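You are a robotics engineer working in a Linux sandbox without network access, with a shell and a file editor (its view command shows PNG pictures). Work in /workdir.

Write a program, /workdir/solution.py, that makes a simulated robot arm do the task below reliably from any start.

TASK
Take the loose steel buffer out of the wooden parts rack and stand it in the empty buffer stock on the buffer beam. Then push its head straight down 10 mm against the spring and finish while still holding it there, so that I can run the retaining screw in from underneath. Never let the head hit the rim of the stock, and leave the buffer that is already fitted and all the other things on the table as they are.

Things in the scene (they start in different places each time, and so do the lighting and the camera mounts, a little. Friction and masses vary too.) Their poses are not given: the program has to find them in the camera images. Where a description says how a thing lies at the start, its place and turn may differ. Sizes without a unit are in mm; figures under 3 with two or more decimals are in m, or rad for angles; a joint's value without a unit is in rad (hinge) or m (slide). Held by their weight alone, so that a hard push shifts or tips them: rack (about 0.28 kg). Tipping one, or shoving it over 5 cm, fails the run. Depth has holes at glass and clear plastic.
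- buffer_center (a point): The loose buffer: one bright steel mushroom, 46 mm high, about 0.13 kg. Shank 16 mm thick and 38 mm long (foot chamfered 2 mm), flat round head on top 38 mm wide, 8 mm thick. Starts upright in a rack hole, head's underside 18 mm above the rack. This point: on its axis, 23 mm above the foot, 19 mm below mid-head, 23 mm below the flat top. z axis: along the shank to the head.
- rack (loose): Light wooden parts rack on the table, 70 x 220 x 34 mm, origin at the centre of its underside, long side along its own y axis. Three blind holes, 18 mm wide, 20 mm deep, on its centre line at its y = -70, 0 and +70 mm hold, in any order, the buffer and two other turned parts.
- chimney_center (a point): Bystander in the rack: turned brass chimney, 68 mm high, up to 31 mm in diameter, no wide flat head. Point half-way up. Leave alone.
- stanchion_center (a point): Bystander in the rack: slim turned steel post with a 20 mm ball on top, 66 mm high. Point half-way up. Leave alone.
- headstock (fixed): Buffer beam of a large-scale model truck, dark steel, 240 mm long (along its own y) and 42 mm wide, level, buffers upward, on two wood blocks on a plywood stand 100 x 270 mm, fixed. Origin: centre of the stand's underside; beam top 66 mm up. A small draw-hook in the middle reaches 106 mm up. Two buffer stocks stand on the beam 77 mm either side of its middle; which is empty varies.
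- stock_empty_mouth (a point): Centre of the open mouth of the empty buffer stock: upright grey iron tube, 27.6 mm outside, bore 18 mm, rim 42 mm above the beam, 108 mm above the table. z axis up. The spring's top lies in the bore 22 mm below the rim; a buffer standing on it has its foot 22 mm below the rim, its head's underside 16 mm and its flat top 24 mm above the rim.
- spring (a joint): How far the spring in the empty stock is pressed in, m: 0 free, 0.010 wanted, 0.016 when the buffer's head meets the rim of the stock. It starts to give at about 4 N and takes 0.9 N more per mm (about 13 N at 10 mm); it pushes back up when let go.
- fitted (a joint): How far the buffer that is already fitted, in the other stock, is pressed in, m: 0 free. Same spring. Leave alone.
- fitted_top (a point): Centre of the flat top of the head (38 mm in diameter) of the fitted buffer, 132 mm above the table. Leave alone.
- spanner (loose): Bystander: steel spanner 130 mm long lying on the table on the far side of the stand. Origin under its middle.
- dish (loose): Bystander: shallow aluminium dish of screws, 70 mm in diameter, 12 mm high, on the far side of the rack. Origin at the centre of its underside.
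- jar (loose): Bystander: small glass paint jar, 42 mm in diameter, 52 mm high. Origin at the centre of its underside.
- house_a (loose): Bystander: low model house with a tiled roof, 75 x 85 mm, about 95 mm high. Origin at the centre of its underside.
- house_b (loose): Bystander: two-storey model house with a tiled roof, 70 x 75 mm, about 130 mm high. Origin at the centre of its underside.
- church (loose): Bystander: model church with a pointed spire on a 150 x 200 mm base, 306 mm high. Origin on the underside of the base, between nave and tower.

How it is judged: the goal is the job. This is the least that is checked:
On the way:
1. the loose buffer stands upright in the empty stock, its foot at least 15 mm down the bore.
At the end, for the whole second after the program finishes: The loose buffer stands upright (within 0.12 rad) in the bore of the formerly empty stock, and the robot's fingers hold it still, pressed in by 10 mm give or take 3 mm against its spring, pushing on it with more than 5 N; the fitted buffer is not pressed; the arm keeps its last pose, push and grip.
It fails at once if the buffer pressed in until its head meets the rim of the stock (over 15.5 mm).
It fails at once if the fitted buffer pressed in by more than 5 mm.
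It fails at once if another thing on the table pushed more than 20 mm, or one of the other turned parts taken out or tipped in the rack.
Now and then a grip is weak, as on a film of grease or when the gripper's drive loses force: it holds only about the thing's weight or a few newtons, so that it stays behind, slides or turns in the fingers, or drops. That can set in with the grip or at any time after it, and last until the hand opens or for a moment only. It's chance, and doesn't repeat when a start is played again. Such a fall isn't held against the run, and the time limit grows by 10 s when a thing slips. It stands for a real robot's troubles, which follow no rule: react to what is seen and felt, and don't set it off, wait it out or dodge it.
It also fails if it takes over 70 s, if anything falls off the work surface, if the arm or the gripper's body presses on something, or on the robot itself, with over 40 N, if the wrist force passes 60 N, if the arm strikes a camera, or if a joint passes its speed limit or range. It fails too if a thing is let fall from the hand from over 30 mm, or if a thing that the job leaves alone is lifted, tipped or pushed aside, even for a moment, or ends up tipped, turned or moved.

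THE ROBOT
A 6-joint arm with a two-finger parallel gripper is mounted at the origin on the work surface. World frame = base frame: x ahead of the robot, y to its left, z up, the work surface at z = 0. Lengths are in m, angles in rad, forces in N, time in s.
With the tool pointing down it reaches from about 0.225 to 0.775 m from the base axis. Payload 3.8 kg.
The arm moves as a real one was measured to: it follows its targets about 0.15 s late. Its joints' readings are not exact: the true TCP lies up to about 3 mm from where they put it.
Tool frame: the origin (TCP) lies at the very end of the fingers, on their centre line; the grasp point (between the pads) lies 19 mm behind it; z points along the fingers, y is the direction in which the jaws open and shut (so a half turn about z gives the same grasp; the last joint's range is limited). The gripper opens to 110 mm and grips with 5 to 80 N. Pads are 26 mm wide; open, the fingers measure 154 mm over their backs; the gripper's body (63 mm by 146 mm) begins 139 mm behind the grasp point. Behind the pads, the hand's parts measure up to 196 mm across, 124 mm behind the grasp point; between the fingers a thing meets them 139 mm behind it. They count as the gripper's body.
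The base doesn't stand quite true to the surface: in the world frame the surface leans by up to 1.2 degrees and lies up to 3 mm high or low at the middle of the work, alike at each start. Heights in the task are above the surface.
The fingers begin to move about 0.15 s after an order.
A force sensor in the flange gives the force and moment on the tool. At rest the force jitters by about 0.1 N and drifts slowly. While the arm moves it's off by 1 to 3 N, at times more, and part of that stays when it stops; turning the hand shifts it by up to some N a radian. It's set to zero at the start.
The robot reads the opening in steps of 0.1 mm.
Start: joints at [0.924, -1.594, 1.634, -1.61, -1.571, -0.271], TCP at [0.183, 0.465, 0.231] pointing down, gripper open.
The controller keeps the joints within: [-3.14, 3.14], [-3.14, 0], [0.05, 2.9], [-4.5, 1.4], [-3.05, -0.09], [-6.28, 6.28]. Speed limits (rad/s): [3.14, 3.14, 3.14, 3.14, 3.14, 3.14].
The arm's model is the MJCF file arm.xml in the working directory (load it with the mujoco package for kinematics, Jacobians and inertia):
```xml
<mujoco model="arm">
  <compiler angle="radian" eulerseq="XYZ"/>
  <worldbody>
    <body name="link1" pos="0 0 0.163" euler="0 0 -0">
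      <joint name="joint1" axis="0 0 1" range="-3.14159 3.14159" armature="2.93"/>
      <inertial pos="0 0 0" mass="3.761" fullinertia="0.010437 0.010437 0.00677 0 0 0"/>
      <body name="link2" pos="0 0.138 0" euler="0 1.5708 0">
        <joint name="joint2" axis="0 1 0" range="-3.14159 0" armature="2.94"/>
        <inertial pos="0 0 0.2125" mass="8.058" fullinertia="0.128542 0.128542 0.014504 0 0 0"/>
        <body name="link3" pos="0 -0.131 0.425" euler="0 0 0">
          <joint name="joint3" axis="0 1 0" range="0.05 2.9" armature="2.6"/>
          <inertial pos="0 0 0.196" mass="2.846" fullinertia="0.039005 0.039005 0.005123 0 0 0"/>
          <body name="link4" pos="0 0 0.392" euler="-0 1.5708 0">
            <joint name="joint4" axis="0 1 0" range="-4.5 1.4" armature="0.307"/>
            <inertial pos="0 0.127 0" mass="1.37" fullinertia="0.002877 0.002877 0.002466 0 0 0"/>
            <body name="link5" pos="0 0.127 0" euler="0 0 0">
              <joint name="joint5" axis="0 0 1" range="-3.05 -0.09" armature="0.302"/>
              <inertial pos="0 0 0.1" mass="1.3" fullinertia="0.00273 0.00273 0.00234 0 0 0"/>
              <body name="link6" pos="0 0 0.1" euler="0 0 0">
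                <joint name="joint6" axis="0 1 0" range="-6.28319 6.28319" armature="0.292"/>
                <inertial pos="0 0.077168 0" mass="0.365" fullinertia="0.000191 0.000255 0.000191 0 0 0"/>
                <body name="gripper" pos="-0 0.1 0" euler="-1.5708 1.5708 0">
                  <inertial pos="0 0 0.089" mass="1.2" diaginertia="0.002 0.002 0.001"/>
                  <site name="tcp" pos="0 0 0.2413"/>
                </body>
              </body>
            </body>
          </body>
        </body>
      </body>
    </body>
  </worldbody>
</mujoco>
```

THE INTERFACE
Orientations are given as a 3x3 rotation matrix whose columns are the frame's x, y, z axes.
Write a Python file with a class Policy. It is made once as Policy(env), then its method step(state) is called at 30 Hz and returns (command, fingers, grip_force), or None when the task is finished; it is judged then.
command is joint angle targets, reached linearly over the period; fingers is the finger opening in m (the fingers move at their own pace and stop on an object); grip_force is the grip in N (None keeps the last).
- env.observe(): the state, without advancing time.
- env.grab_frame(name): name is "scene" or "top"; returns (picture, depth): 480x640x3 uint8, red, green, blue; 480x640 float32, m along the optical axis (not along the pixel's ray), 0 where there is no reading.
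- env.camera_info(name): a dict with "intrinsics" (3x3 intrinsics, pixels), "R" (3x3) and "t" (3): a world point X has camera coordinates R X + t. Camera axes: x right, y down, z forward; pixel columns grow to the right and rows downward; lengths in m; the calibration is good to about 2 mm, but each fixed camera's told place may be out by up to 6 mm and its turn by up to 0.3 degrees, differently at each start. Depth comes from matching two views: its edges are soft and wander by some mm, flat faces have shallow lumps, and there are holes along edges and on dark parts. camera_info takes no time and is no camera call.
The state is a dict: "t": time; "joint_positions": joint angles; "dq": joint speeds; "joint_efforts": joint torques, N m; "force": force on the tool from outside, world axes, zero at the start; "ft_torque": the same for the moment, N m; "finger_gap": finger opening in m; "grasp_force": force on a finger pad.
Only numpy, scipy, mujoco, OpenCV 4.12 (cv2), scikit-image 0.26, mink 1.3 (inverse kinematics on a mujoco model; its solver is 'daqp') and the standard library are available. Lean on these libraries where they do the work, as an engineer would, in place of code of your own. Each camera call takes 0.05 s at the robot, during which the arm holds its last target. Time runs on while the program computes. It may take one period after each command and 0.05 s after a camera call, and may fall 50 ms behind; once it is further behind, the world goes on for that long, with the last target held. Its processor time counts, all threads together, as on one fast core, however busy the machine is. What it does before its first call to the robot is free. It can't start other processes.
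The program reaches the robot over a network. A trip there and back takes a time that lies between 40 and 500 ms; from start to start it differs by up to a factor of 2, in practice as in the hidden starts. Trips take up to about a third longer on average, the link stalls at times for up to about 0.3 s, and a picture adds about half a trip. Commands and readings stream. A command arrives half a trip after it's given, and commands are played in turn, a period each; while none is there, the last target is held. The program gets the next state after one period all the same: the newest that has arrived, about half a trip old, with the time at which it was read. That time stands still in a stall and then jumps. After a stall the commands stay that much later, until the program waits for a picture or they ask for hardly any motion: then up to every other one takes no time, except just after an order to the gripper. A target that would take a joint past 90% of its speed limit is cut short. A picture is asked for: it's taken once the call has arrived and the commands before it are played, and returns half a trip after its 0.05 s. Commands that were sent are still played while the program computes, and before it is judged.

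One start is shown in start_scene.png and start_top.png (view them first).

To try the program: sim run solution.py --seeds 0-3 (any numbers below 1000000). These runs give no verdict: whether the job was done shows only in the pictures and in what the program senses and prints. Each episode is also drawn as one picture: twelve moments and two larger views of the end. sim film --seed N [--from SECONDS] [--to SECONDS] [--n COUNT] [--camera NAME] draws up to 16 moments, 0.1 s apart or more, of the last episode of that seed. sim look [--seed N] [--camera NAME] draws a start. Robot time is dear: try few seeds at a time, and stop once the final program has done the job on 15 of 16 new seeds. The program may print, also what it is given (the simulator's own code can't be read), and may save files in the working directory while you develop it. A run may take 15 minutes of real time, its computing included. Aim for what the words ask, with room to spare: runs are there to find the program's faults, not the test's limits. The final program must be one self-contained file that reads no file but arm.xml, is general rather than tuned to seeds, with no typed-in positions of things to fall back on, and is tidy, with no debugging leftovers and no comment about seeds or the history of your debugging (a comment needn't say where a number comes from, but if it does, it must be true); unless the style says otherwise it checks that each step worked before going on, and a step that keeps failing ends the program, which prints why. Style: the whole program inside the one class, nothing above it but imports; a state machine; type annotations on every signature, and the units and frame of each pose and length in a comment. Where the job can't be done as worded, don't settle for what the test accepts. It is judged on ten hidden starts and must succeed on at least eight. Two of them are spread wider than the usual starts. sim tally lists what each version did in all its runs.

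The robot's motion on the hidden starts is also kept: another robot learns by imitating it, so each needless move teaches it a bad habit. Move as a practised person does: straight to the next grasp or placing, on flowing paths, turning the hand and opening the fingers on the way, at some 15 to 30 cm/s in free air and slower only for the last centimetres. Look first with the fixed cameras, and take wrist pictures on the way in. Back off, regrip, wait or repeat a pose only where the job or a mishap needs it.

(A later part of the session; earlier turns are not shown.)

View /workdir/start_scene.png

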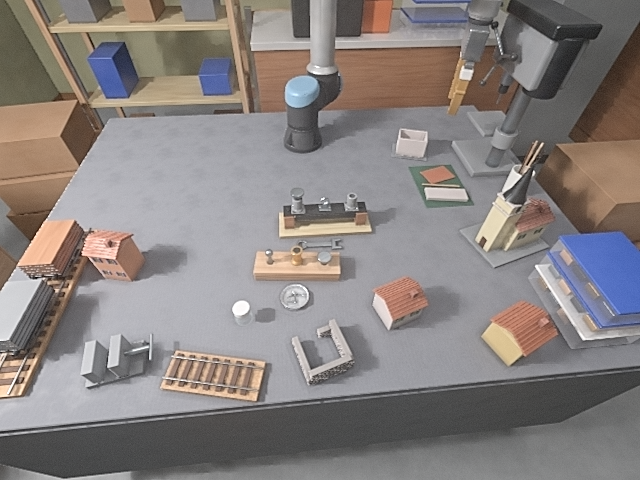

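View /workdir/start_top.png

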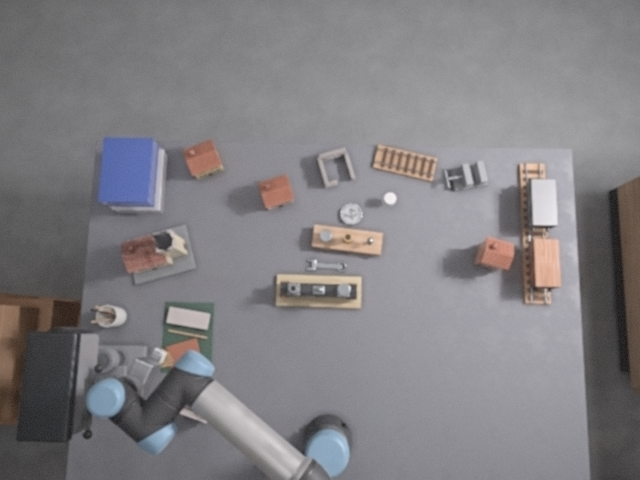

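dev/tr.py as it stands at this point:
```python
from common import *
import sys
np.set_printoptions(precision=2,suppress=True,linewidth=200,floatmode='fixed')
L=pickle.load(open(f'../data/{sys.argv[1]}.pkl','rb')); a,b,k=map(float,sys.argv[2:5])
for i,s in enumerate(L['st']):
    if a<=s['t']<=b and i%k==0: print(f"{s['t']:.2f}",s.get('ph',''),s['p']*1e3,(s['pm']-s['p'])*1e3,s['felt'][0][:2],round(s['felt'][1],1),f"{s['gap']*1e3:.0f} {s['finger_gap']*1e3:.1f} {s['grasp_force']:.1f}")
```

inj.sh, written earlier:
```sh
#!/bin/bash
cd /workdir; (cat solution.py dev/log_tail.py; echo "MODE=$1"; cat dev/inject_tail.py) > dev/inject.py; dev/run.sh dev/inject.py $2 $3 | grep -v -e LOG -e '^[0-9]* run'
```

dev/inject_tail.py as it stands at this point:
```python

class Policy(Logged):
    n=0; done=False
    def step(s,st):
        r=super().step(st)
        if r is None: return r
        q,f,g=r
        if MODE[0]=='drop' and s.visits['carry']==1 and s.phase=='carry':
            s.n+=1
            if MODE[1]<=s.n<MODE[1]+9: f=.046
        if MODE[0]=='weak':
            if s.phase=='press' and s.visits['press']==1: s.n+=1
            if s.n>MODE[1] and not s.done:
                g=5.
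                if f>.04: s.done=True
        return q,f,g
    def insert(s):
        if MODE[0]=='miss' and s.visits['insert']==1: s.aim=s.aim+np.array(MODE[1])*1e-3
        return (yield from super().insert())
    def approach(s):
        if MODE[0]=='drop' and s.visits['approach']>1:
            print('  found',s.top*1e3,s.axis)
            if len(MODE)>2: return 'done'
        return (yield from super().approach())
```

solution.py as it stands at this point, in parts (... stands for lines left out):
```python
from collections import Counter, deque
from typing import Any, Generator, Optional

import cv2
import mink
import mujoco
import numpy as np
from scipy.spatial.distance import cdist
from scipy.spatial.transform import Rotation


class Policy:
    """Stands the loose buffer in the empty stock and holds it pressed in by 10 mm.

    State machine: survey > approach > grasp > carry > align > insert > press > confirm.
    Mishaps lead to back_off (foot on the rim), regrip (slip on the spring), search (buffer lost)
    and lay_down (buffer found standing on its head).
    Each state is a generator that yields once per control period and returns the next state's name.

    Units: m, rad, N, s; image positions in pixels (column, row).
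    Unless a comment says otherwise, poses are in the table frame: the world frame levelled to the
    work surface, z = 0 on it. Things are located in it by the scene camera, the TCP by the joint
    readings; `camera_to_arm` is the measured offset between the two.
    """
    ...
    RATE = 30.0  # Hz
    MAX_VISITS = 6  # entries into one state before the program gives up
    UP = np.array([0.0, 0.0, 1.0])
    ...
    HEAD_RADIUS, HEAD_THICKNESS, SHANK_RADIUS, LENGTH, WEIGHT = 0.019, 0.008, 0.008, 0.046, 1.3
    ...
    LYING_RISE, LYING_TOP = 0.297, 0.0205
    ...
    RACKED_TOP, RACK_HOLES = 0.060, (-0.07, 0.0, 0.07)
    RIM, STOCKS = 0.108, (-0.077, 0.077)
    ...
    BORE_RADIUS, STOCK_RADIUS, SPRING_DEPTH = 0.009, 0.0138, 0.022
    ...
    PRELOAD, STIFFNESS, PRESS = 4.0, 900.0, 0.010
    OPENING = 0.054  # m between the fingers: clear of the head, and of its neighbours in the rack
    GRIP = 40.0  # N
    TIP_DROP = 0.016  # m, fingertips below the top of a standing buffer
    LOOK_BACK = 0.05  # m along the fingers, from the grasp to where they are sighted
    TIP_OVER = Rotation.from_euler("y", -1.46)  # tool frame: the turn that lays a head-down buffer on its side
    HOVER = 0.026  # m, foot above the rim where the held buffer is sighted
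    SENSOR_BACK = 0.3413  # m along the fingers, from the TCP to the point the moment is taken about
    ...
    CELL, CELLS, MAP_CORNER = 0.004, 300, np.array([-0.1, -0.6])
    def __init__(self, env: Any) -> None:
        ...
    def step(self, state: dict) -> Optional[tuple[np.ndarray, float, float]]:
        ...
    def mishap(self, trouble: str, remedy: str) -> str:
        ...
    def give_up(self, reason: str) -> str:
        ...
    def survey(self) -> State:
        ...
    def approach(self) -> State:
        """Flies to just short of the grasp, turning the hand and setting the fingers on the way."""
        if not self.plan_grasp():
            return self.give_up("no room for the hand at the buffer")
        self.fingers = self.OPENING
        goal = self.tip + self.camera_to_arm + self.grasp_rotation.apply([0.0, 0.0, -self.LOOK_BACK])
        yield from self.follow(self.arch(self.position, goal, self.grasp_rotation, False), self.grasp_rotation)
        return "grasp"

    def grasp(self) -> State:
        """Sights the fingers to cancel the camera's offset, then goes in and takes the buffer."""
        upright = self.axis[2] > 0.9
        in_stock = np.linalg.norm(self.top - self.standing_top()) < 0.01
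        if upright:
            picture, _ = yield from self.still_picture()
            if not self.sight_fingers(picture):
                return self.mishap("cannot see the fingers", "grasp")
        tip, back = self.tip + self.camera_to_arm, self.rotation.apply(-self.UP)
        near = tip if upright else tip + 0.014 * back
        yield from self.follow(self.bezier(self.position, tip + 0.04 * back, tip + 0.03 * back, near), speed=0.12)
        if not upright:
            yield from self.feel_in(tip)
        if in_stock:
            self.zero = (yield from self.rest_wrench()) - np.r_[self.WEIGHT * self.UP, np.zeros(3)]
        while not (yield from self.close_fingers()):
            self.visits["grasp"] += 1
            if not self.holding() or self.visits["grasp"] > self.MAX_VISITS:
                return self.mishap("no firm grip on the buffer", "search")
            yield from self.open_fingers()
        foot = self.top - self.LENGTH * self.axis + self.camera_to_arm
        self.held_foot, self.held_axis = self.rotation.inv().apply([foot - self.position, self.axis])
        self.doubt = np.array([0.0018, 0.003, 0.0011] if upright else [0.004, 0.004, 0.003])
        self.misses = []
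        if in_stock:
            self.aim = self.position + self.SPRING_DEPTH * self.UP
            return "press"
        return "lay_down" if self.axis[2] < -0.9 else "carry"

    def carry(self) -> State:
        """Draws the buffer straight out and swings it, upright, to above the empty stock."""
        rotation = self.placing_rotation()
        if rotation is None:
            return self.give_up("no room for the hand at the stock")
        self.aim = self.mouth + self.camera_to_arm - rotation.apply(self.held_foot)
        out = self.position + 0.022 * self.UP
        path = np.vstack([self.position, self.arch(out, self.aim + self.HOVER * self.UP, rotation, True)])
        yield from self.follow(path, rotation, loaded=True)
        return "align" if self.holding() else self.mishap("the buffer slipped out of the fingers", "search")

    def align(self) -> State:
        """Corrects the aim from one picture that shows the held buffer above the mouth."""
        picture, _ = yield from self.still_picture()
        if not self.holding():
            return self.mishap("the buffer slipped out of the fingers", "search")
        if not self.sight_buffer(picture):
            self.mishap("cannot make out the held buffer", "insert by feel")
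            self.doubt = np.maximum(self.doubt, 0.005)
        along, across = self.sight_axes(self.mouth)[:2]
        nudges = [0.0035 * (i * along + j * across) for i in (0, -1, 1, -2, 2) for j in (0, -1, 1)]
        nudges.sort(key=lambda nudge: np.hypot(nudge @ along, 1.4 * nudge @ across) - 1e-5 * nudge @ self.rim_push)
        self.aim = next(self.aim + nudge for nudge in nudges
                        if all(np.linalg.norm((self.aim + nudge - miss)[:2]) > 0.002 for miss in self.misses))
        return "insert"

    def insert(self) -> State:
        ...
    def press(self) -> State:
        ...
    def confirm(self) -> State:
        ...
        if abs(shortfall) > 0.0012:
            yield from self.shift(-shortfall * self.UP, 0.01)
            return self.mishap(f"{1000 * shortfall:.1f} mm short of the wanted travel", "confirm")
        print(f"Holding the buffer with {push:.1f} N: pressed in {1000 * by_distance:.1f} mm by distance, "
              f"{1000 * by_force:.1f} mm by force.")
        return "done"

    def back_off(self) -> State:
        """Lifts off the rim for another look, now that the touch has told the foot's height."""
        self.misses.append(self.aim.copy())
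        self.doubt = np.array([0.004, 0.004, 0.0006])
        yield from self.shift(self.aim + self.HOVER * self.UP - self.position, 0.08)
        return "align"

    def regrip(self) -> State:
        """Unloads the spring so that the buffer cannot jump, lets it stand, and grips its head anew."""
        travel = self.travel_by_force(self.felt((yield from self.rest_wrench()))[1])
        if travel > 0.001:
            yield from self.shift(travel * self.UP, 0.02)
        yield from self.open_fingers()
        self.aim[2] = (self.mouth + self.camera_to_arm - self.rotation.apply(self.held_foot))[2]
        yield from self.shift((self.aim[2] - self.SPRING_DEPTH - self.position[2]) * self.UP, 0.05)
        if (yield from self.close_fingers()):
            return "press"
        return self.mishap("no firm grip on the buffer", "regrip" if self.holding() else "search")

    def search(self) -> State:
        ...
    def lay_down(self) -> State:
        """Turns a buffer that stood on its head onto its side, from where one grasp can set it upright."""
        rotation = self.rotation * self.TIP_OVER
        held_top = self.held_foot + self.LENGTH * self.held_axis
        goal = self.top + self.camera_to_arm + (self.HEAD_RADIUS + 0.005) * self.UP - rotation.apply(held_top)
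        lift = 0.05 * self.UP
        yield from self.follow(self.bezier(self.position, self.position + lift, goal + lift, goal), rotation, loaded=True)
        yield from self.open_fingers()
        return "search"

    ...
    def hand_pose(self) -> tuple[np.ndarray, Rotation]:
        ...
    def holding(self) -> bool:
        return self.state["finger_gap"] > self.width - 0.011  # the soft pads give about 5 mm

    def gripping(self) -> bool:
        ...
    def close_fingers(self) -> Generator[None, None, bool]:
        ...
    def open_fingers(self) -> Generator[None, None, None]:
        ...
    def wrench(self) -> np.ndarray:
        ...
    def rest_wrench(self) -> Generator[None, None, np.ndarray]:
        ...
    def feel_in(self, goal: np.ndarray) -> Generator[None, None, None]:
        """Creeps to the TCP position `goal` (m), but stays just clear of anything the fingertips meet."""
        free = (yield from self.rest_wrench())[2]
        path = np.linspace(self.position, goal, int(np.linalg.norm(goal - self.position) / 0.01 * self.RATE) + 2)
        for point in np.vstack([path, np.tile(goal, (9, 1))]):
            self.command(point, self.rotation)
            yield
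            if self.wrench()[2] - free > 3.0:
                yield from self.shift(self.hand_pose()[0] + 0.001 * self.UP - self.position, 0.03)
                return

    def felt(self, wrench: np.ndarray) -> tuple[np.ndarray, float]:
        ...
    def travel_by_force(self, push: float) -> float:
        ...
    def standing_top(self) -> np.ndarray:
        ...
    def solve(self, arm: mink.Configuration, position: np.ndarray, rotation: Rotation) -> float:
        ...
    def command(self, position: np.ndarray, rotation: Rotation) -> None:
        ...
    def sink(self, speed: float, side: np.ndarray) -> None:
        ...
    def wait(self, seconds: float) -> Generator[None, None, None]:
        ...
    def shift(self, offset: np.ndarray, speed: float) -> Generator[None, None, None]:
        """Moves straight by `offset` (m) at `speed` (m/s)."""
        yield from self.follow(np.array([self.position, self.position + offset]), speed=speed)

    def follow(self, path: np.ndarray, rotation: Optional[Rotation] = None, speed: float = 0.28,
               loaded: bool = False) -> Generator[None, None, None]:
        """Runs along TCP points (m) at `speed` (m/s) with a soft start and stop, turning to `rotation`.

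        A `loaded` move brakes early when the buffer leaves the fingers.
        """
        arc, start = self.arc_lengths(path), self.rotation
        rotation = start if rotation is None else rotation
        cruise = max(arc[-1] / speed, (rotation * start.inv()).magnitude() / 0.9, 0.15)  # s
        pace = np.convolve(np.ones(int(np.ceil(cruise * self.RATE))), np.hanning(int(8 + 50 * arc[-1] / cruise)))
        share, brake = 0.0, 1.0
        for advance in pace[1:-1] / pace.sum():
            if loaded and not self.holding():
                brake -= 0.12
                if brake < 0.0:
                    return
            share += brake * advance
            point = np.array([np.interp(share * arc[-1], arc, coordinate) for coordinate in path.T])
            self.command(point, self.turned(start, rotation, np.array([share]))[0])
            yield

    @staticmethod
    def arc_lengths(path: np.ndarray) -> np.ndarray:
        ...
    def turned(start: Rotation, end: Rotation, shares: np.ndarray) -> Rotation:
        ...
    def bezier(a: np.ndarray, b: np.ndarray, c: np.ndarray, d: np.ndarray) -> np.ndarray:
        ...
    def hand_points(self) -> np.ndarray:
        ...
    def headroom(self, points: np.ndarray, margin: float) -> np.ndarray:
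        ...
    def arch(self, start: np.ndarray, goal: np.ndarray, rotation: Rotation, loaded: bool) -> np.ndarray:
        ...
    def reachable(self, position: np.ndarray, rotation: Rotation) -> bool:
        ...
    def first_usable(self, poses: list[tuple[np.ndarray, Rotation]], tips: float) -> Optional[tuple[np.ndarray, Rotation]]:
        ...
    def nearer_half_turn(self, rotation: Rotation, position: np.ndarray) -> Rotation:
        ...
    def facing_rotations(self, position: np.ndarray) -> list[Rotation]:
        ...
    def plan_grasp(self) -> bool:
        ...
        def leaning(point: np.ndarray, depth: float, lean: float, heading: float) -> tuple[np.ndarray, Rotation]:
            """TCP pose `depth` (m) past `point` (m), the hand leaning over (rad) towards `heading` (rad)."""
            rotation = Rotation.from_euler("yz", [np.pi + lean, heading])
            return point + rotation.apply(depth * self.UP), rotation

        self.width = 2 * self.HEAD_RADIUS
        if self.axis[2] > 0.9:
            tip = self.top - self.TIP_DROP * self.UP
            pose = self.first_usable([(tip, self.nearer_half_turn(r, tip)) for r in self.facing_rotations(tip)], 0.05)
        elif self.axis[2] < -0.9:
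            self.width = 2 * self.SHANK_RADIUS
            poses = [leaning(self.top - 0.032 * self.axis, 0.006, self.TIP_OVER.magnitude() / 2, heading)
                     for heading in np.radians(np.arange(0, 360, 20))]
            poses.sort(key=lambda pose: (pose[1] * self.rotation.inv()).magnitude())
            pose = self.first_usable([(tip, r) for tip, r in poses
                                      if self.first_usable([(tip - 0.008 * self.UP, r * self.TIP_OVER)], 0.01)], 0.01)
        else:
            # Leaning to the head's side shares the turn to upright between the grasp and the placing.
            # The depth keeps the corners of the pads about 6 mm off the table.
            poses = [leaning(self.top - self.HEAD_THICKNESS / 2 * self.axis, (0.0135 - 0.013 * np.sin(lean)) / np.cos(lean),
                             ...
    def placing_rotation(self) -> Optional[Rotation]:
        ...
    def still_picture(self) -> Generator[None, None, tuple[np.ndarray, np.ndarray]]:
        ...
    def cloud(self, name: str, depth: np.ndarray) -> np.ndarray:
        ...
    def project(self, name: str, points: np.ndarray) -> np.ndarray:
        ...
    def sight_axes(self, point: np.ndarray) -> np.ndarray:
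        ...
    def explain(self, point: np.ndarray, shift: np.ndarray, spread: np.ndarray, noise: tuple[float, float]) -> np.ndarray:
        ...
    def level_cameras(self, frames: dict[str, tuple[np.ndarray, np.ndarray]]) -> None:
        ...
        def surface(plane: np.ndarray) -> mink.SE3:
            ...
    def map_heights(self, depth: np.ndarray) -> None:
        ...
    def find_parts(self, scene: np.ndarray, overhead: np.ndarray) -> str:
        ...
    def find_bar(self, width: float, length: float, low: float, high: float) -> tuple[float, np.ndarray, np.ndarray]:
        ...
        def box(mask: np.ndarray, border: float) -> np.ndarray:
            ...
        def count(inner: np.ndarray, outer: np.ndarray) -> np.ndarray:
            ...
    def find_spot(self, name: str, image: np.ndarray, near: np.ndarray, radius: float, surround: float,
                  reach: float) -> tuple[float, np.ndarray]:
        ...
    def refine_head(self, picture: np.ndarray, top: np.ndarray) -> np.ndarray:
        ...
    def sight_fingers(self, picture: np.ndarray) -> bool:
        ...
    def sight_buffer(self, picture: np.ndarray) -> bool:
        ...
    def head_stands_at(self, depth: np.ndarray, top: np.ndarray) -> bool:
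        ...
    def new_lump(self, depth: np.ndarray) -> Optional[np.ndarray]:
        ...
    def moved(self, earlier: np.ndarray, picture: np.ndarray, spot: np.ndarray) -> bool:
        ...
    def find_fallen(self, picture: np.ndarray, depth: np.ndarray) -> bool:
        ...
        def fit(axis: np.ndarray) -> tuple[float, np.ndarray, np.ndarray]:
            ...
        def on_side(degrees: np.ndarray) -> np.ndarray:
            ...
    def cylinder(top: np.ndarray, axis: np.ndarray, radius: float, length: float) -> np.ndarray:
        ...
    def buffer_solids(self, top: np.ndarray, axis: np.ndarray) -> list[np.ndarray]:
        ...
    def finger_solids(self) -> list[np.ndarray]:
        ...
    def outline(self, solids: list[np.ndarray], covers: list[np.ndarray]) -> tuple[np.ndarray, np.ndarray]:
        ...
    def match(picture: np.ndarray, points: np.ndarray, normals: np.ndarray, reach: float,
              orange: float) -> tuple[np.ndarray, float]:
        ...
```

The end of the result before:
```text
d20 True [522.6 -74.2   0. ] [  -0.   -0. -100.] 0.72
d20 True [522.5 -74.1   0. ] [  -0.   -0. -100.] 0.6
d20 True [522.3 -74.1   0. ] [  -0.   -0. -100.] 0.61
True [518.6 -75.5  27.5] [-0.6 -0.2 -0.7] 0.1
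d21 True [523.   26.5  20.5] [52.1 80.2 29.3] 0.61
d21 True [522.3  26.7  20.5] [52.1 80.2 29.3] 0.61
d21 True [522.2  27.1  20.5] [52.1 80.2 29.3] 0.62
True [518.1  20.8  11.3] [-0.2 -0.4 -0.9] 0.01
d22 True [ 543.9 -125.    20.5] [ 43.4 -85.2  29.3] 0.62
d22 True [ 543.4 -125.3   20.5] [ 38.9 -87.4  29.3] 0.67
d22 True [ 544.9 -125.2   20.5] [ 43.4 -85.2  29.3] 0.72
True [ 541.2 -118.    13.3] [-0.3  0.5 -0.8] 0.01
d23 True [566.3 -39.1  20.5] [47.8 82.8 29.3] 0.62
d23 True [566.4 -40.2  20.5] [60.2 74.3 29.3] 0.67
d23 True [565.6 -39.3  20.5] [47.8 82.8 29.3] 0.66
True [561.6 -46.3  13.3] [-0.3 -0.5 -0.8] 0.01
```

```bash
cd /workdir; dev/inj.sh "('drop',30)" 20-23 e
```

```text
seed 20: ran (34.91 s, 0.98 s of it while the program computed)
  peaks (forces smoothed over 0.04 s; joint_speed as a share of its limit): {'wrist_N': 11.81, 'joint_speed': 0.51}
  printed:
      match survey [ 0.33 -0.5 ] 0.49
      match grasp [-1.5  -1.83] 1.37
    7.3 s: the buffer slipped out of the fingers; next: search
      found [522.48 -74.38   0.  ] [-0. -0. -1.]
      found [519.72 -74.73  20.5 ] [0.89 0.34 0.29]
      match align [1.   1.33] 0.7
    32.3 s: 1.3 mm short of the wanted travel; next: confirm
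    Holding the buffer with 12.6 N: pressed in 10.1 mm by distance, 9.5 mm by force.
      end-aim [ -2.26   1.5  -33.16] touch -21.5 side [-0.69  0.2  -0.  ] t 32.9
seed 21: ran (34.03 s, 0.79 s of it while the program computed)
  peaks (forces smoothed over 0.04 s; joint_speed as a share of its limit): {'wrist_N': 15.96, 'joint_speed': 0.51}
  printed:
      match survey [-1.   -0.33] 0.84
      match grasp [ 0.5  -0.67] 1.53
    7.5 s: the buffer slipped out of the fingers; next: search
      found [522.81  26.88  20.5 ] [0.52 0.8  0.29]
    15.2 s: the buffer slipped out of the fingers; next: search
      found [527.14  26.77  20.5 ] [0.64 0.71 0.29]
      match align [ 2.67 -3.83] 0.58
    26.7 s: the foot stands on the rim; next: back_off
      match align [-0.67  3.  ] 0.67
    Holding the buffer with 14.0 N: pressed in 8.3 mm by distance, 11.1 mm by force.
      end-aim [ -0.46   0.44 -32.42] touch -22.0 side [-0.66  2.24 -0.  ] t 32.2
seed 22: ran (25.82 s, 0.66 s of it while the program computed)
  peaks (forces smoothed over 0.04 s; joint_speed as a share of its limit): {'wrist_N': 12.55, 'joint_speed': 0.53}
  printed:
      match survey [0.33 0.  ] 0.77
      match grasp [-0.17 -2.33] 1.27
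    7.5 s: the buffer slipped out of the fingers; next: search
      found [ 548.41 -118.02   20.5 ] [ 0.52 -0.8   0.29]
      match align [ 0.17 -0.5 ] 0.36
    18.1 s: cannot make out the held buffer; next: insert by feel
    Holding the buffer with 13.9 N: pressed in 9.1 mm by distance, 11.0 mm by force.
      end-aim [ -0.08   1.2  -30.64] touch -20.2 side [-0.73  0.03 -0.  ] t 23.9
seed 23: ran (19.94 s, 0.42 s of it while the program computed)
  peaks (forces smoothed over 0.04 s; joint_speed as a share of its limit): {'wrist_N': 11.14, 'joint_speed': 0.34}
  printed:
      match survey [0. 0.] 0.84
      match grasp [ 0.  -1.5] 1.42
    6.8 s: the buffer slipped out of the fingers; next: search
      found [ 481.67 -251.23   60.  ] [0. 0. 1.]
      match grasp [-0.17 -0.33] 1.44
      match align [-0.5  0. ] 0.76
    Holding the buffer with 12.5 N: pressed in 9.4 mm by distance, 9.4 mm by force.
      end-aim [ -0.77   0.13 -33.02] touch -22.6 side [-0.69  0.21 -0.  ] t 18.1
seed 20 drawn, picture: /workdir/pics/film_38_20.png
seed 21 drawn, picture: /workdir/pics/film_38_21.png
seed 22 drawn, picture: /workdir/pics/film_38_22.png
seed 23 drawn, picture: /workdir/pics/film_38_23.png
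```

```bash
cd /workdir/dev; python tr.py e23 5.3 9 2; python tr.py e21 12 15.5 3;  python tr.py e21 24.5 33 4; cd ..; sim film --seed 21 --from 11 --to 32 --n 16
```

View /workdir/pics/film_38_20.png

```text
5.30 grasp [ 485.76 -254.63   44.11] [-0.26 -0.12 28.31] [-0.08  0.07] 1.0 54 53.9 0.0
5.36 grasp [ 485.76 -254.63   42.83] [-0.10 -0.09 23.07] [-0.05  0.12] 0.6 54 53.9 0.0
5.44 grasp [ 485.76 -254.63   42.63] [-0.04 -0.03 14.25] [-0.07  0.09] -0.4 54 53.9 0.0
5.50 grasp [ 485.76 -254.63   42.63] [-0.07  0.03  8.96] [-0.08  0.06] -0.2 20 53.9 0.0
5.57 grasp [ 485.76 -254.63   42.63] [-0.11  0.08  4.61] [-0.09  0.08] -0.4 20 53.9 0.0
5.62 grasp [ 485.76 -254.63   42.63] [-0.09  0.06  2.30] [-0.08  0.06] -0.3 20 53.9 0.0
5.70 grasp [ 485.76 -254.63   42.63] [-0.10  0.07  0.81] [-0.09  0.10] 0.0 20 53.9 0.0
5.77 grasp [ 485.76 -254.63   42.63] [-0.06  0.04  0.32] [-0.09  0.05] 0.5 20 52.5 0.0
5.83 grasp [ 485.76 -254.63   42.63] [-0.02  0.01  0.14] [-0.24  0.46] 0.5 20 37.0 0.6
5.90 carry [ 485.76 -254.63   42.74] [ 0.03  0.03 -0.00] [-0.37  0.70] 2.0 20 33.2 40.0
5.96 carry [ 485.76 -254.63   43.55] [ 0.04  0.02 -0.82] [-0.41  0.75] 2.2 20 33.2 40.0
6.03 carry [ 485.76 -254.63   46.00] [ 0.04  0.02 -3.29] [-0.16  0.28] 1.1 20 31.7 16.6
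6.11 carry [ 485.76 -254.63   51.09] [ 0.02  0.01 -8.40] [-0.10  0.15] 0.6 20 35.1 4.4
6.17 carry [ 485.76 -254.63   59.52] [ -0.03   0.02 -16.72] [-0.10  0.13] -0.1 20 35.2 4.1
6.23 carry [ 485.81 -254.33   71.42] [ -0.13  -0.22 -27.98] [-0.08  0.14] -0.4 20 35.2 4.0
6.29 carry [ 486.27 -251.48   86.06] [ -0.64  -3.03 -41.03] [-0.10  0.14] -0.9 20 35.2 4.0
6.37 carry [ 487.37 -244.67  101.68] [ -1.80  -9.80 -52.28] [-0.08  0.06] -1.2 20 35.2 4.0
6.44 carry [ 489.11 -233.97  116.31] [ -3.53 -20.50 -59.05] [-0.22  0.10] -0.2 20 34.3 3.9
6.49 carry [ 491.15 -221.38  128.24] [ -5.39 -33.00 -64.32] [-0.07 -0.09] -0.9 20 26.0 0.0
6.57 carry [ 492.84 -211.01  135.92] [ -6.81 -41.63 -59.66] [-0.16 -0.36] 0.3 20 21.2 0.0
6.62 carry [ 494.00 -203.86  140.48] [ -7.25 -45.23 -52.47] [-0.19 -0.38] -0.5 20 20.3 0.0
6.71 carry [ 494.56 -200.36  142.53] [ -6.00 -39.29 -36.79] [-0.13 -0.26] 0.4 20 20.1 0.0
6.77 search [ 494.62 -200.04  142.74] [ -4.43 -30.71 -25.66] [-0.06  0.11] 1.6 54 20.0 0.0
6.83 search [ 494.62 -200.04  143.16] [ -2.90 -21.58 -16.85] [-0.02  0.40] 1.4 54 20.0 0.0
6.89 search [ 494.62 -200.04  144.85] [ -1.49 -12.52 -10.89] [-0.02  0.54] 1.5 54 20.0 0.0
6.95 search [ 494.62 -200.04  148.74] [ -0.67  -6.74 -10.48] [-0.01  0.66] 0.7 54 20.0 0.0
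7.04 search [ 494.62 -200.04  155.31] [ -0.10  -2.12 -13.83] [-0.05  0.42] -0.2 54 20.0 0.0
7.06 search [ 494.62 -200.04  164.02] [ -0.07  -1.69 -22.23] [-0.07  0.39] -0.2 54 20.0 0.0
7.06 search [ 494.62 -200.04  173.23] [ -0.07  -1.69 -31.43] [-0.07  0.39] -0.2 54 20.0 0.0
7.06 search [ 494.62 -200.04  181.02] [ -0.07  -1.69 -39.23] [-0.07  0.39] -0.2 54 20.0 0.0
7.30 search [ 494.62 -200.04  186.24] [  0.06  -0.11 -36.97] [-0.06  0.15] 0.4 54 53.4 0.0
7.38 search [ 494.62 -200.04  188.93] [  0.08  -0.08 -38.11] [-0.04  0.11] 0.2 54 53.8 0.0
7.42 search [ 494.62 -200.04  189.86] [ -0.06   0.03 -38.04] [-0.09  0.16] -2.0 54 53.9 0.0
7.50 search [ 494.62 -200.04  190.00] [ -0.18   0.12 -33.52] [-0.08  0.13] -1.4 54 53.9 0.0
7.55 search [ 494.62 -200.04  190.00] [ -0.11   0.07 -28.41] [-0.06  0.16] -1.1 54 53.9 0.0
7.60 search [ 494.62 -200.04  190.00] [ -0.00   0.00 -22.55] [-0.05  0.14] -0.5 54 53.9 0.0
7.67 approach [ 494.61 -200.05  189.99] [ 0.03 -0.01 -0.21] [-0.11  0.12] -0.2 54 53.9 0.0
8.09 approach [ 494.58 -200.29  189.74] [0.07 0.23 0.17] [-0.07  0.09] -0.2 54 53.9 0.0
8.16 approach [ 494.43 -201.25  188.72] [0.19 1.21 1.25] [-0.10  0.09] -0.0 54 53.9 0.0
8.23 approach [ 494.08 -203.59  186.18] [0.54 3.55 3.80] [-0.08  0.07] 0.1 54 53.9 0.0
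8.29 approach [ 493.44 -207.78  181.47] [1.17 7.67 8.49] [-0.06  0.15] 0.1 54 53.9 0.0
8.37 approach [ 492.49 -213.99  174.16] [ 2.09 13.59 15.51] [-0.06  0.24] 0.3 54 53.9 0.0
8.43 approach [ 491.29 -221.92  164.20] [ 3.21 20.60 24.55] [-0.07  0.27] 0.4 54 53.9 0.0
8.50 approach [ 489.94 -230.81  151.97] [ 4.31 27.45 34.58] [-0.07  0.39] 0.8 54 53.9 0.0
8.55 approach [ 488.62 -239.46  138.48] [ 5.27 33.58 45.21] [-0.05  0.36] 1.2 54 53.9 0.0
8.62 approach [ 487.53 -246.62  125.15] [ 5.72 35.75 52.80] [-0.03  0.37] 0.8 54 53.9 0.0
8.69 approach [ 486.79 -251.51  113.36] [ 5.41 33.06 55.29] [-0.04  0.27] 1.1 54 53.9 0.0
8.75 approach [ 486.38 -254.15  104.10] [ 4.81 28.77 55.27] [-0.07  0.20] 0.9 54 53.9 0.0
8.82 approach [ 486.23 -255.19   97.85] [ 3.58 20.60 47.80] [-0.09 -0.05] -0.2 54 53.9 0.0
8.90 approach [ 486.19 -255.45   94.40] [ 2.28 12.72 36.92] [-0.13 -0.20] 0.6 54 53.9 0.0
8.96 approach [ 486.18 -255.48   92.99] [ 1.41  7.87 27.91] [-0.12 -0.17] -0.7 54 53.9 0.0
9.00 approach [ 486.18 -255.48   92.64] [ 0.91  5.29 21.61] [-0.15 -0.21] -1.0 54 53.9 0.0
12.06 grasp [528.80  24.72  23.55] [ 3.70  5.54 14.15] [2.38 3.72] 1.8 54 53.9 0.0
12.15 grasp [528.80  24.72  23.55] [1.73 2.72 6.91] [2.09 3.20] 0.6 54 53.9 0.0
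12.25 grasp [528.80  24.72  23.55] [0.47 0.91 2.28] [2.18 3.40] 1.1 54 53.9 0.0
12.35 grasp [528.80  24.72  23.55] [0.09 0.24 0.61] [2.20 3.42] 1.1 54 53.9 0.0
12.44 grasp [528.80  24.72  23.55] [0.02 0.07 0.17] [2.26 3.40] 1.1 54 53.9 0.0
12.56 grasp [528.80  24.72  23.55] [0.01 0.01 0.04] [2.19 3.47] 1.2 54 53.9 0.0
12.65 grasp [528.58  24.38  22.67] [0.23 0.35 0.89] [2.19 3.39] 1.1 54 53.9 0.0
12.75 grasp [528.35  24.03  21.78] [0.45 0.70 1.77] [2.22 3.44] 1.2 54 53.9 0.0
12.86 grasp [528.13  23.69  20.89] [0.62 0.91 2.34] [2.31 3.58] 1.5 54 53.9 0.0
12.93 grasp [527.90  23.34  20.01] [0.69 1.06 2.70] [2.28 3.51] 1.4 54 53.9 0.0
13.06 grasp [527.68  22.99  19.12] [0.65 1.00 2.55] [2.28 3.50] 1.3 54 53.9 0.0
13.16 grasp [527.45  22.65  18.24] [0.66 1.00 2.56] [2.30 3.53] 1.4 54 53.9 0.0
13.25 grasp [527.23  22.30  17.35] [0.67 1.04 2.64] [2.26 3.53] 1.3 54 53.9 0.0
13.33 grasp [527.00  21.95  16.47] [0.71 1.09 2.78] [2.23 3.43] 1.1 54 53.9 0.0
13.44 grasp [526.78  21.61  15.58] [0.69 1.06 2.71] [2.17 3.35] 1.0 54 53.9 0.0
13.56 grasp [526.55  21.26  14.70] [0.65 1.00 2.56] [2.30 3.62] 1.5 54 53.9 0.0
13.65 grasp [526.33  20.92  13.81] [0.67 1.03 2.64] [2.23 3.50] 1.4 54 53.9 0.0
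13.74 grasp [526.10  20.57  12.93] [0.69 1.06 2.71] [2.18 3.41] 1.1 54 53.9 0.0
13.85 grasp [525.88  20.22  12.04] [0.68 1.03 2.64] [2.23 3.51] 1.2 54 53.9 0.0
13.95 grasp [525.65  19.88  11.16] [0.67 1.03 2.64] [2.18 3.46] 1.1 54 53.9 0.0
14.06 grasp [525.58  19.76  10.86] [0.50 0.76 1.98] [2.18 3.46] 1.2 54 53.9 0.0
14.16 grasp [525.58  19.76  10.86] [0.28 0.43 1.09] [2.27 3.69] 1.7 54 53.9 0.0
14.26 grasp [525.58  19.76  10.86] [0.07 0.14 0.35] [2.25 3.60] 1.6 54 53.9 0.0
14.36 grasp [525.58  19.76  10.86] [0.01 0.04 0.09] [2.16 3.44] 1.1 20 53.9 0.0
14.46 grasp [525.58  19.76  10.86] [0.00 0.00 0.02] [2.19 3.43] 1.2 20 53.9 0.0
14.56 grasp [525.58  19.76  10.86] [0.01 0.00 0.01] [2.24 3.52] 1.4 20 53.9 0.0
14.65 grasp [525.58  19.76  10.86] [-0.00 -0.00  0.01] [2.20 3.46] 1.2 20 44.9 0.0
14.75 carry [525.58  19.76  11.04] [ 0.02 -0.02 -0.15] [2.46 3.64] 1.3 20 33.0 40.0
14.84 carry [525.58  19.76  13.51] [ 0.02 -0.02 -2.62] [2.54 3.72] 1.4 20 33.0 40.0
14.95 carry [525.58  19.76  21.73] [ -0.01   0.02 -10.83] [2.24 3.88] 1.2 20 27.2 40.0
15.06 carry [525.58  19.76  32.71] [ -0.11   0.03 -21.19] [2.31 3.46] -0.8 20 26.9 40.0
15.16 carry [525.62  19.90  39.93] [ -0.30  -0.08 -24.94] [2.17 3.26] -1.5 20 26.8 40.0
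15.25 search [525.63  19.94  41.20] [ -0.25  -0.10 -19.01] [2.07 3.13] -1.5 54 26.8 40.0
15.35 search [525.63  19.94  42.35] [ -0.01  -0.09 -10.81] [2.20 3.30] -0.8 54 26.8 40.0
15.46 search [525.63  19.94  47.77] [ 0.14 -0.05 -9.49] [2.34 3.53] -0.1 54 26.8 40.0
24.59 carry [601.97 286.47 170.13] [ -4.08 -15.55  18.04] [-9.70  6.71] -0.3 20 28.5 40.0
24.73 align [601.98 286.48 169.98] [-1.08 -3.77  7.36] [-8.65  5.93] -1.7 20 28.5 40.0
24.86 insert [601.99 286.45 169.95] [-0.09  0.03 -0.18] [-9.49  6.08] -0.7 20 28.5 40.0
25.23 insert [603.14 284.72 167.93] [-1.22  1.78  1.79] [-9.37  6.00] -0.8 20 28.5 40.0
25.37 insert [606.16 280.13 161.96] [-4.12  6.18  7.60] [-9.13  5.89] -1.0 20 28.5 40.0
25.50 insert [607.63 277.91 153.66] [-4.45  6.80 13.99] [-9.89  6.37] -0.2 20 28.5 40.0
25.61 insert [607.71 277.78 146.42] [-2.65  4.05 17.44] [-9.80  6.25] -0.3 20 28.5 40.0
25.76 insert [607.71 277.78 144.81] [-0.61  0.93 10.94] [-9.12  5.76] -1.0 20 28.5 40.0
25.90 insert [607.70 277.79 143.75] [-0.16  0.10  4.35] [0.55 0.06] 0.6 20 28.5 40.0
26.03 insert [607.57 277.84 143.75] [ 0.55 -0.25  3.24] [-1.29  0.23] 13.5 20 28.5 40.0
26.14 insert [607.38 277.89 143.75] [ 0.91 -0.37  2.94] [-1.65  0.20] 16.9 20 28.6 40.0
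26.29 insert [607.21 277.93 143.75] [ 1.05 -0.34  2.83] [-1.43  0.21] 17.7 20 28.6 40.0
26.43 insert [607.04 277.99 143.75] [ 1.08 -0.37  2.83] [-1.42  0.38] 17.9 20 28.6 40.0
26.57 insert [606.90 278.04 143.75] [ 1.05 -0.37  2.82] [-1.11  0.31] 17.7 20 28.6 40.0
26.70 insert [606.77 278.09 143.75] [ 1.01 -0.35  2.83] [-0.98  0.33] 17.6 20 28.6 40.0
26.82 back_off [606.81 278.08 145.17] [ 0.82 -0.28  1.40] [-0.86  0.31] 17.5 20 28.6 40.0
26.93 back_off [607.04 278.00 152.46] [ 0.49 -0.16 -5.88] [-0.88  0.45] 17.6 20 28.6 40.0
27.08 back_off [607.36 277.90 162.34] [ -0.04   0.03 -15.23] [-0.84  0.73] 10.5 20 28.5 40.0
27.23 back_off [607.63 277.81 170.83] [ -0.67   0.18 -19.41] [0.01 0.01] -0.3 20 28.5 40.0
27.36 back_off [607.71 277.78 173.46] [ -0.46   0.18 -13.58] [-0.10  0.06] 0.1 20 28.5 40.0
27.50 align [607.71 277.78 173.50] [-0.15  0.10 -4.86] [ 0.04 -0.05] 0.2 20 28.5 40.0
27.86 insert [607.55 277.88 173.35] [ 0.10 -0.08 -0.14] [ 0.62 -0.44] -0.6 20 28.5 40.0
27.99 insert [604.55 279.72 170.53] [ 3.10 -1.92  2.70] [ 0.76 -0.56] -0.7 20 28.5 40.0
28.12 insert [599.39 282.90 164.27] [ 7.93 -4.87  8.70] [ 0.63 -0.41] -0.3 20 28.5 40.0
28.25 insert [598.05 283.72 155.74] [ 6.89 -4.27 14.98] [-0.88  0.56] 1.0 20 28.5 40.0
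28.39 insert [598.03 283.74 151.23] [ 2.43 -1.44 13.52] [-0.32  0.26] 0.3 20 28.5 40.0
28.52 insert [598.03 283.74 150.46] [ 0.51 -0.25  7.34] [ 0.04 -0.00] -0.1 20 28.5 40.0
28.64 insert [598.02 283.74 149.39] [ 0.02 -0.05  3.26] [-0.35  0.25] 0.3 20 28.5 40.0
28.78 insert [598.01 283.75 148.32] [-0.04 -0.00  2.30] [ 0.13 -0.14] 0.0 20 28.5 40.0
28.93 insert [598.01 283.75 147.26] [-0.04  0.01  2.15] [-0.07  0.05] 0.1 20 28.5 40.0
29.06 insert [598.01 283.75 146.19] [-0.06  0.02  2.13] [ 0.17 -0.07] -0.1 20 28.5 40.0
29.19 insert [598.01 283.75 145.12] [-0.06  0.02  2.13] [-0.18  0.12] 0.2 20 28.5 40.0
29.32 insert [597.97 283.76 144.06] [-0.03 -0.00  2.20] [-0.59  0.43] 0.6 20 28.5 40.0
29.46 insert [597.97 283.76 142.99] [-0.03 -0.01  2.16] [ 0.04 -0.01] -0.0 20 28.5 40.0
29.57 insert [597.95 283.77 141.92] [-0.02 -0.02  2.33] [-0.39  0.07] 0.3 20 28.5 40.0
29.73 press [597.95 283.76 140.46] [-0.04 -0.01  2.61] [ 0.21 -0.36] -0.2 20 28.5 40.0
29.84 press [597.95 283.76 138.46] [-0.05  0.01  3.67] [-0.23 -0.08] 0.2 20 28.5 40.0
29.99 press [597.93 283.76 136.46] [-0.04 -0.01  4.17] [-0.33  0.03] 0.3 20 28.5 40.0
30.12 press [597.92 283.76 134.46] [-0.03 -0.02  4.32] [ 0.10 -0.29] -0.1 20 28.5 40.0
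30.24 press [597.92 283.76 132.46] [-0.04 -0.00  4.60] [-0.16 -0.13] 0.2 20 28.5 40.0
30.39 press [597.91 283.76 130.46] [-0.04 -0.02  4.35] [-0.45  0.04] 0.4 20 28.5 40.0
30.52 press [597.85 283.77 128.46] [ 0.01 -0.04  4.35] [-0.74  0.24] 0.7 20 28.5 40.0
30.65 press [597.80 283.79 126.46] [ 0.05 -0.05  4.48] [-0.37 -0.04] 0.4 20 28.5 40.0
30.79 press [597.81 283.77 124.46] [-0.02 -0.00  4.35] [ 0.20 -0.40] -0.1 20 28.5 40.0
30.93 press [597.81 283.76 122.46] [-0.06  0.02  4.36] [-0.07  0.01] 0.3 20 28.5 40.0
31.05 press [597.79 283.77 120.46] [ 0.13 -0.06  5.07] [-0.79  0.39] 5.2 20 28.5 40.0
31.19 press [597.71 283.83 118.53] [ 0.31 -0.07  5.27] [-0.48  0.67] 6.7 20 28.5 40.0
31.31 press [597.65 283.92 116.81] [ 0.44 -0.12  5.53] [-0.47  1.18] 8.5 20 28.5 40.0
31.45 press [597.60 284.05 115.76] [ 0.51 -0.10  4.87] [0.14 1.45] 10.1 20 28.6 40.0
31.59 confirm [597.56 284.17 115.37] [ 0.57 -0.08  3.73] [-0.19  2.20] 12.2 20 28.6 40.0
31.72 confirm [597.56 284.17 115.37] [0.57 0.05 2.74] [-0.40  2.36] 13.4 20 28.6 40.0
31.86 confirm [597.56 284.17 115.37] [0.56 0.15 2.20] [-0.66  2.36] 14.0 20 28.6 40.0
31.97 confirm [597.56 284.17 115.37] [0.56 0.16 2.13] [-0.49  2.15] 13.9 20 28.6 40.0
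32.12 confirm [597.56 284.17 115.37] [0.56 0.17 2.11] [-0.63  2.21] 14.0 20 28.6 40.0
picture: /workdir/pics/part_0_21.png
```

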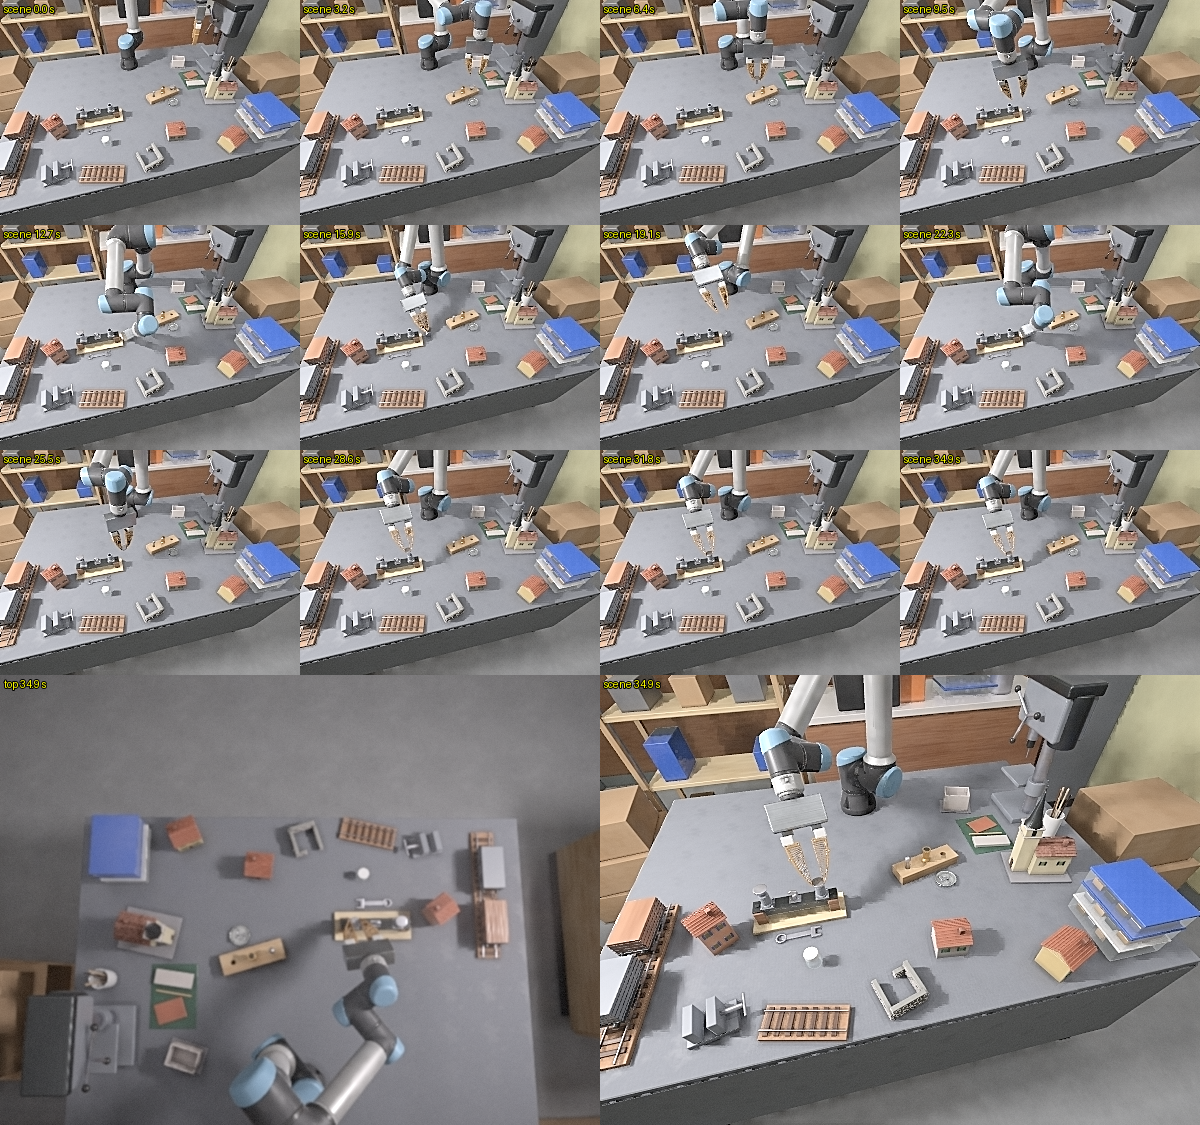

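```bash
cd /workdir; python - <<'E'
s=open('solution.py').read()
def rep(a,b):
    global s
    assert s.count(a)==1,(s.count(a),a); s=s.replace(a,b)
def block(a,b,new):
    global s
    i=s.index(a); j=s.index(b,i); s=s[:i]+new+s[j:]
block('    State machine:','    Each state is','''    State machine: survey > approach > reach > grasp > carry > align > insert > press > confirm.
    Mishaps lead to retake (weak grip at the pick-up), back_off (foot on the rim), regrip (slip on
    the spring), search (buffer lost) and lay_down (buffer found standing on its head).
''')
rep("Any, Generator,","Any, Callable, Generator,")
rep('''False), self.grasp_rotation)
        return "grasp"''','''False), self.grasp_rotation)
        return "reach"''')
block('    def grasp(self)','    def align(self)','''    def reach(self) -> State:
        """Brings the fingers round the buffer: by sight if it stands upright, by feel if it has fallen."""
        upright = self.axis[2] > 0.9
        if upright:
            picture, _ = yield from self.still_picture()
            if not self.sight_fingers(picture):
                return self.mishap("cannot see the fingers", "reach")
        tip, back = self.tip + self.camera_to_arm, self.rotation.apply(-self.UP)
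        near = tip if upright else tip + 0.018 * back
        yield from self.follow(self.bezier(self.position, tip + 0.04 * back, tip + 0.03 * back, near), speed=0.12)
        if not upright:
            yield from self.feel_in(tip)
        self.tip = self.position - self.camera_to_arm
        return "grasp"

    def grasp(self) -> State:
        """Closes the fingers, checks the grip, and notes how the buffer sits in the hand."""
        in_stock = np.linalg.norm(self.top - self.standing_top()) < 0.01
        if in_stock:
            self.zero = (yield from self.rest_wrench()) - np.r_[self.WEIGHT * self.UP, np.zeros(3)]
        if not (yield from self.close_fingers()):
            return self.mishap("no firm grip on the buffer", "retake" if self.holding() else "search")
        foot = self.top - self.LENGTH * self.axis
        self.held_foot, self.held_axis = self.rotation.inv().apply([foot - self.tip, self.axis])
        self.doubt = np.array([0.0018, 0.003, 0.0011] if self.axis[2] > 0.9 else [0.004, 0.004, 0.003])
        self.misses = []
        if in_stock:
            self.aim = self.position + self.SPRING_DEPTH * self.UP
            return "press"
        return "lay_down" if self.axis[2] < -0.9 else "carry"

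    def carry(self) -> State:
        """Draws the buffer straight out and swings it, upright, to above the empty stock."""
        rotation = self.placing_rotation()
        if rotation is None:
            return self.give_up("no room for the hand at the stock")
        self.aim = self.mouth + self.camera_to_arm - rotation.apply(self.held_foot)
        start = self.position
        path = np.vstack([start, self.arch(start + 0.022 * self.UP, self.aim + self.HOVER * self.UP, rotation, True)])

        def failing() -> bool:
            """The buffer is gone, or the grip fades while it can still be put straight back."""
            return not self.holding() or (self.position[2] - start[2] < 0.012 and not self.gripping())

        arrived = yield from self.follow(path, rotation, abort=failing)
        if not self.holding():
            return self.mishap("the buffer slipped out of the fingers", "search")
        if not arrived:
            near_start = np.linalg.norm((self.position - start)[:2]) < 0.01
            return self.mishap("the grip faded", "retake" if near_start else "carry")
        return "align"

''')
rep('''    def back_off(self)''','''    def retake(self) -> State:
        """Sets the buffer back where it was taken from and opens the fingers for a fresh grip."""
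        yield from self.follow(np.array([self.position, self.tip + self.camera_to_arm]), self.grasp_rotation, 0.08)
        yield from self.open_fingers()
        return "grasp"

    def back_off(self)''')
rep("rotation, loaded=True)\n        yield from self.open_fingers()","rotation)\n        yield from self.open_fingers()")
rep('''        return self.state["finger_gap"] > self.width - 0.011  # the soft pads give about 5 mm''','''        return self.state["finger_gap"] > self.fingers + 0.004''')
rep('''               loaded: bool = False) -> Generator[None, None, None]:''','''               abort: Optional[Callable[[], bool]] = None) -> Generator[None, None, bool]:''')
rep('''        A `loaded` move brakes early when the buffer leaves the fingers.''','''        Brakes early, and returns False, once `abort` says so.''')
rep('''            if loaded and not self.holding():
                brake -= 0.12
                if brake < 0.0:
                    return
''','''            if brake < 1.0 or (abort is not None and abort()):
                brake -= 0.15
                if brake < 0.0:
                    return False
''')
rep('''np.array([share]))[0])
            yield
''','''np.array([share]))[0])
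            yield
        return True
''')
rep("about 6 mm off the table.","about level with the table.")
rep("The depth keeps the corners","The depth brings the corners")
rep("(0.0135 - 0.013 * np.sin(lean))","(0.02 - 0.013 * np.sin(lean))")
rep("/ 0.01 * self.RATE) + 2)","/ 0.008 * self.RATE) + 2)")
open('solution.py','w').write(s)
t=open('dev/inject_tail.py').read().replace("        return q,f,g","""        if MODE[0]=='fade' and s.visits['carry']==1 and not s.done:
            g=5.
            if f>.04: s.done=True
        return q,f,g"""); open('dev/inject_tail.py','w').write(t)
E
dev/inj.sh "('weak',45)" 24-25 w;  dev/inj.sh "('miss',(5.5,2,0))" 26-27 m; dev/inj.sh "('fade',)" 28 f; dev/inj.sh "('drop',30)" 21 e
```

```text
seed 24: ran (17.88 s, 0.28 s of it while the program computed)
  peaks (forces smoothed over 0.04 s; joint_speed as a share of its limit): {'wrist_N': 11.11, 'joint_speed': 0.33}
  printed:
      match survey [ 0.17 -0.33] 0.52
      match reach [ 0.5  -2.67] 1.36
      match align [0.83 0.5 ] 0.8
    11.9 s: the grip is not sound under the load; next: regrip
    Holding the buffer with 12.4 N: pressed in 9.5 mm by distance, 9.3 mm by force.
      end-aim [ -0.31   0.39 -33.26] touch -22.9 side [-0.81  0.99 -0.  ] t 16.0
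seed 25: ran (22.13 s, 0.21 s of it while the program computed)
  peaks (forces smoothed over 0.04 s; joint_speed as a share of its limit): {'wrist_N': 11.06, 'joint_speed': 0.35}
  printed:
      match survey [-0.33  0.  ] 0.77
      match reach [ 0. -2.] 1.58
    5.9 s: the grip faded; next: retake
      match align [-0.67 -0.17] 0.82
    14.2 s: the grip is not sound under the load; next: regrip
    16.9 s: the fingers slide on the head; next: regrip
    Holding the buffer with 11.9 N: pressed in 9.5 mm by distance, 8.7 mm by force.
      end-aim [ -0.56   0.04 -32.28] touch -21.9 side [-0.91 -0.45 -0.  ] t 20.2
seed 24 drawn, picture: /workdir/pics/film_40_24.png
seed 25 drawn, picture: /workdir/pics/film_40_25.png
seed 26: ran (18.19 s, 0.24 s of it while the program computed)
  peaks (forces smoothed over 0.04 s; joint_speed as a share of its limit): {'wrist_N': 25.11, 'joint_speed': 0.33}
  printed:
      match survey [0.17 1.17] 0.66
      match reach [ 1.   -1.67] 1.56
      match align [-0.83 -0.83] 0.8
    10.2 s: the foot stands on the rim; next: back_off
      match align [1.17 1.5 ] 0.74
    Holding the buffer with 11.7 N: pressed in 9.5 mm by distance, 8.5 mm by force.
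      end-aim [ -0.13  -0.08 -32.55] touch -22.2 side [-1.24 -0.6  -0.  ] t 16.2
seed 27: ran (20.82 s, 0.48 s of it while the program computed)
  peaks (forces smoothed over 0.04 s; joint_speed as a share of its limit): {'wrist_N': 18.33, 'joint_speed': 0.31}
  printed:
      match survey [ 0.67 -1.  ] 0.67
      match reach [ 1. -1.] 1.29
      match align [ 0.33 -0.5 ] 0.75
    9.5 s: the foot stands on the rim; next: back_off
      match align [0.5  1.33] 0.8
    15.0 s: the grip is not sound under the load; next: regrip
    Holding the buffer with 13.3 N: pressed in 9.4 mm by distance, 10.4 mm by force.
      end-aim [ -3.16   1.96 -32.95] touch -22.6 side [-1.34  2.25 -0.  ] t 19.0
seed 26 drawn, picture: /workdir/pics/film_42_26.png
seed 27 drawn, picture: /workdir/pics/film_42_27.png
seed 28: ran (30.43 s, 0.33 s of it while the program computed)
  peaks (forces smoothed over 0.04 s; joint_speed as a share of its limit): {'wrist_N': 13.94, 'joint_speed': 0.34}
  printed:
      match survey [-1. -1.] 0.72
      match reach [ 0.67 -3.33] 1.25
    5.5 s: the grip faded; next: retake
    7.2 s: the grip faded; next: retake
      match align [ 0.33 -1.5 ] 0.57
    13.5 s: the foot stands on the rim; next: back_off
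      match align [-5.17 -6.  ] 0.58
    19.5 s: the spring is not felt; next: regrip
    22.3 s: no firm grip on the buffer; next: search
    23.8 s: cannot make out the lost buffer; next: search
    24.7 s: cannot make out the lost buffer; next: search
    25.6 s: cannot make out the lost buffer; next: search
    26.5 s: cannot make out the lost buffer; next: search
    27.4 s: cannot make out the lost buffer; next: search
    28.2 s: cannot make out the lost buffer; next: search
    Stopped at 28.2 s, job not done: 'search' keeps failing (cannot make out the lost buffer)
      end-aim [-0.01  0.   56.73] touch -133.3 side [-0.03 -0.02 -0.  ] t 28.2
seed 28 drawn, picture: /workdir/pics/film_43_28.png
seed 21: ran (33.64 s, 0.43 s of it while the program computed)
  peaks (forces smoothed over 0.04 s; joint_speed as a share of its limit): {'wrist_N': 18.22, 'joint_speed': 0.5}
  printed:
      match survey [-1.   -0.33] 0.84
      match reach [ 0.67 -0.5 ] 1.56
    7.4 s: the buffer slipped out of the fingers; next: search
      found [519.97  27.89  20.5 ] [0.43 0.85 0.29]
      match align [1.5  0.83] 0.69
    23.2 s: the grip is not sound under the load; next: regrip
    27.6 s: the grip is not sound under the load; next: regrip
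    Holding the buffer with 12.2 N: pressed in 8.5 mm by distance, 9.1 mm by force.
      end-aim [ -1.97   2.26 -32.94] touch -22.5 side [-0.22  0.55 -0.  ] t 31.8
seed 21 drawn, picture: /workdir/pics/film_44_21.png
```

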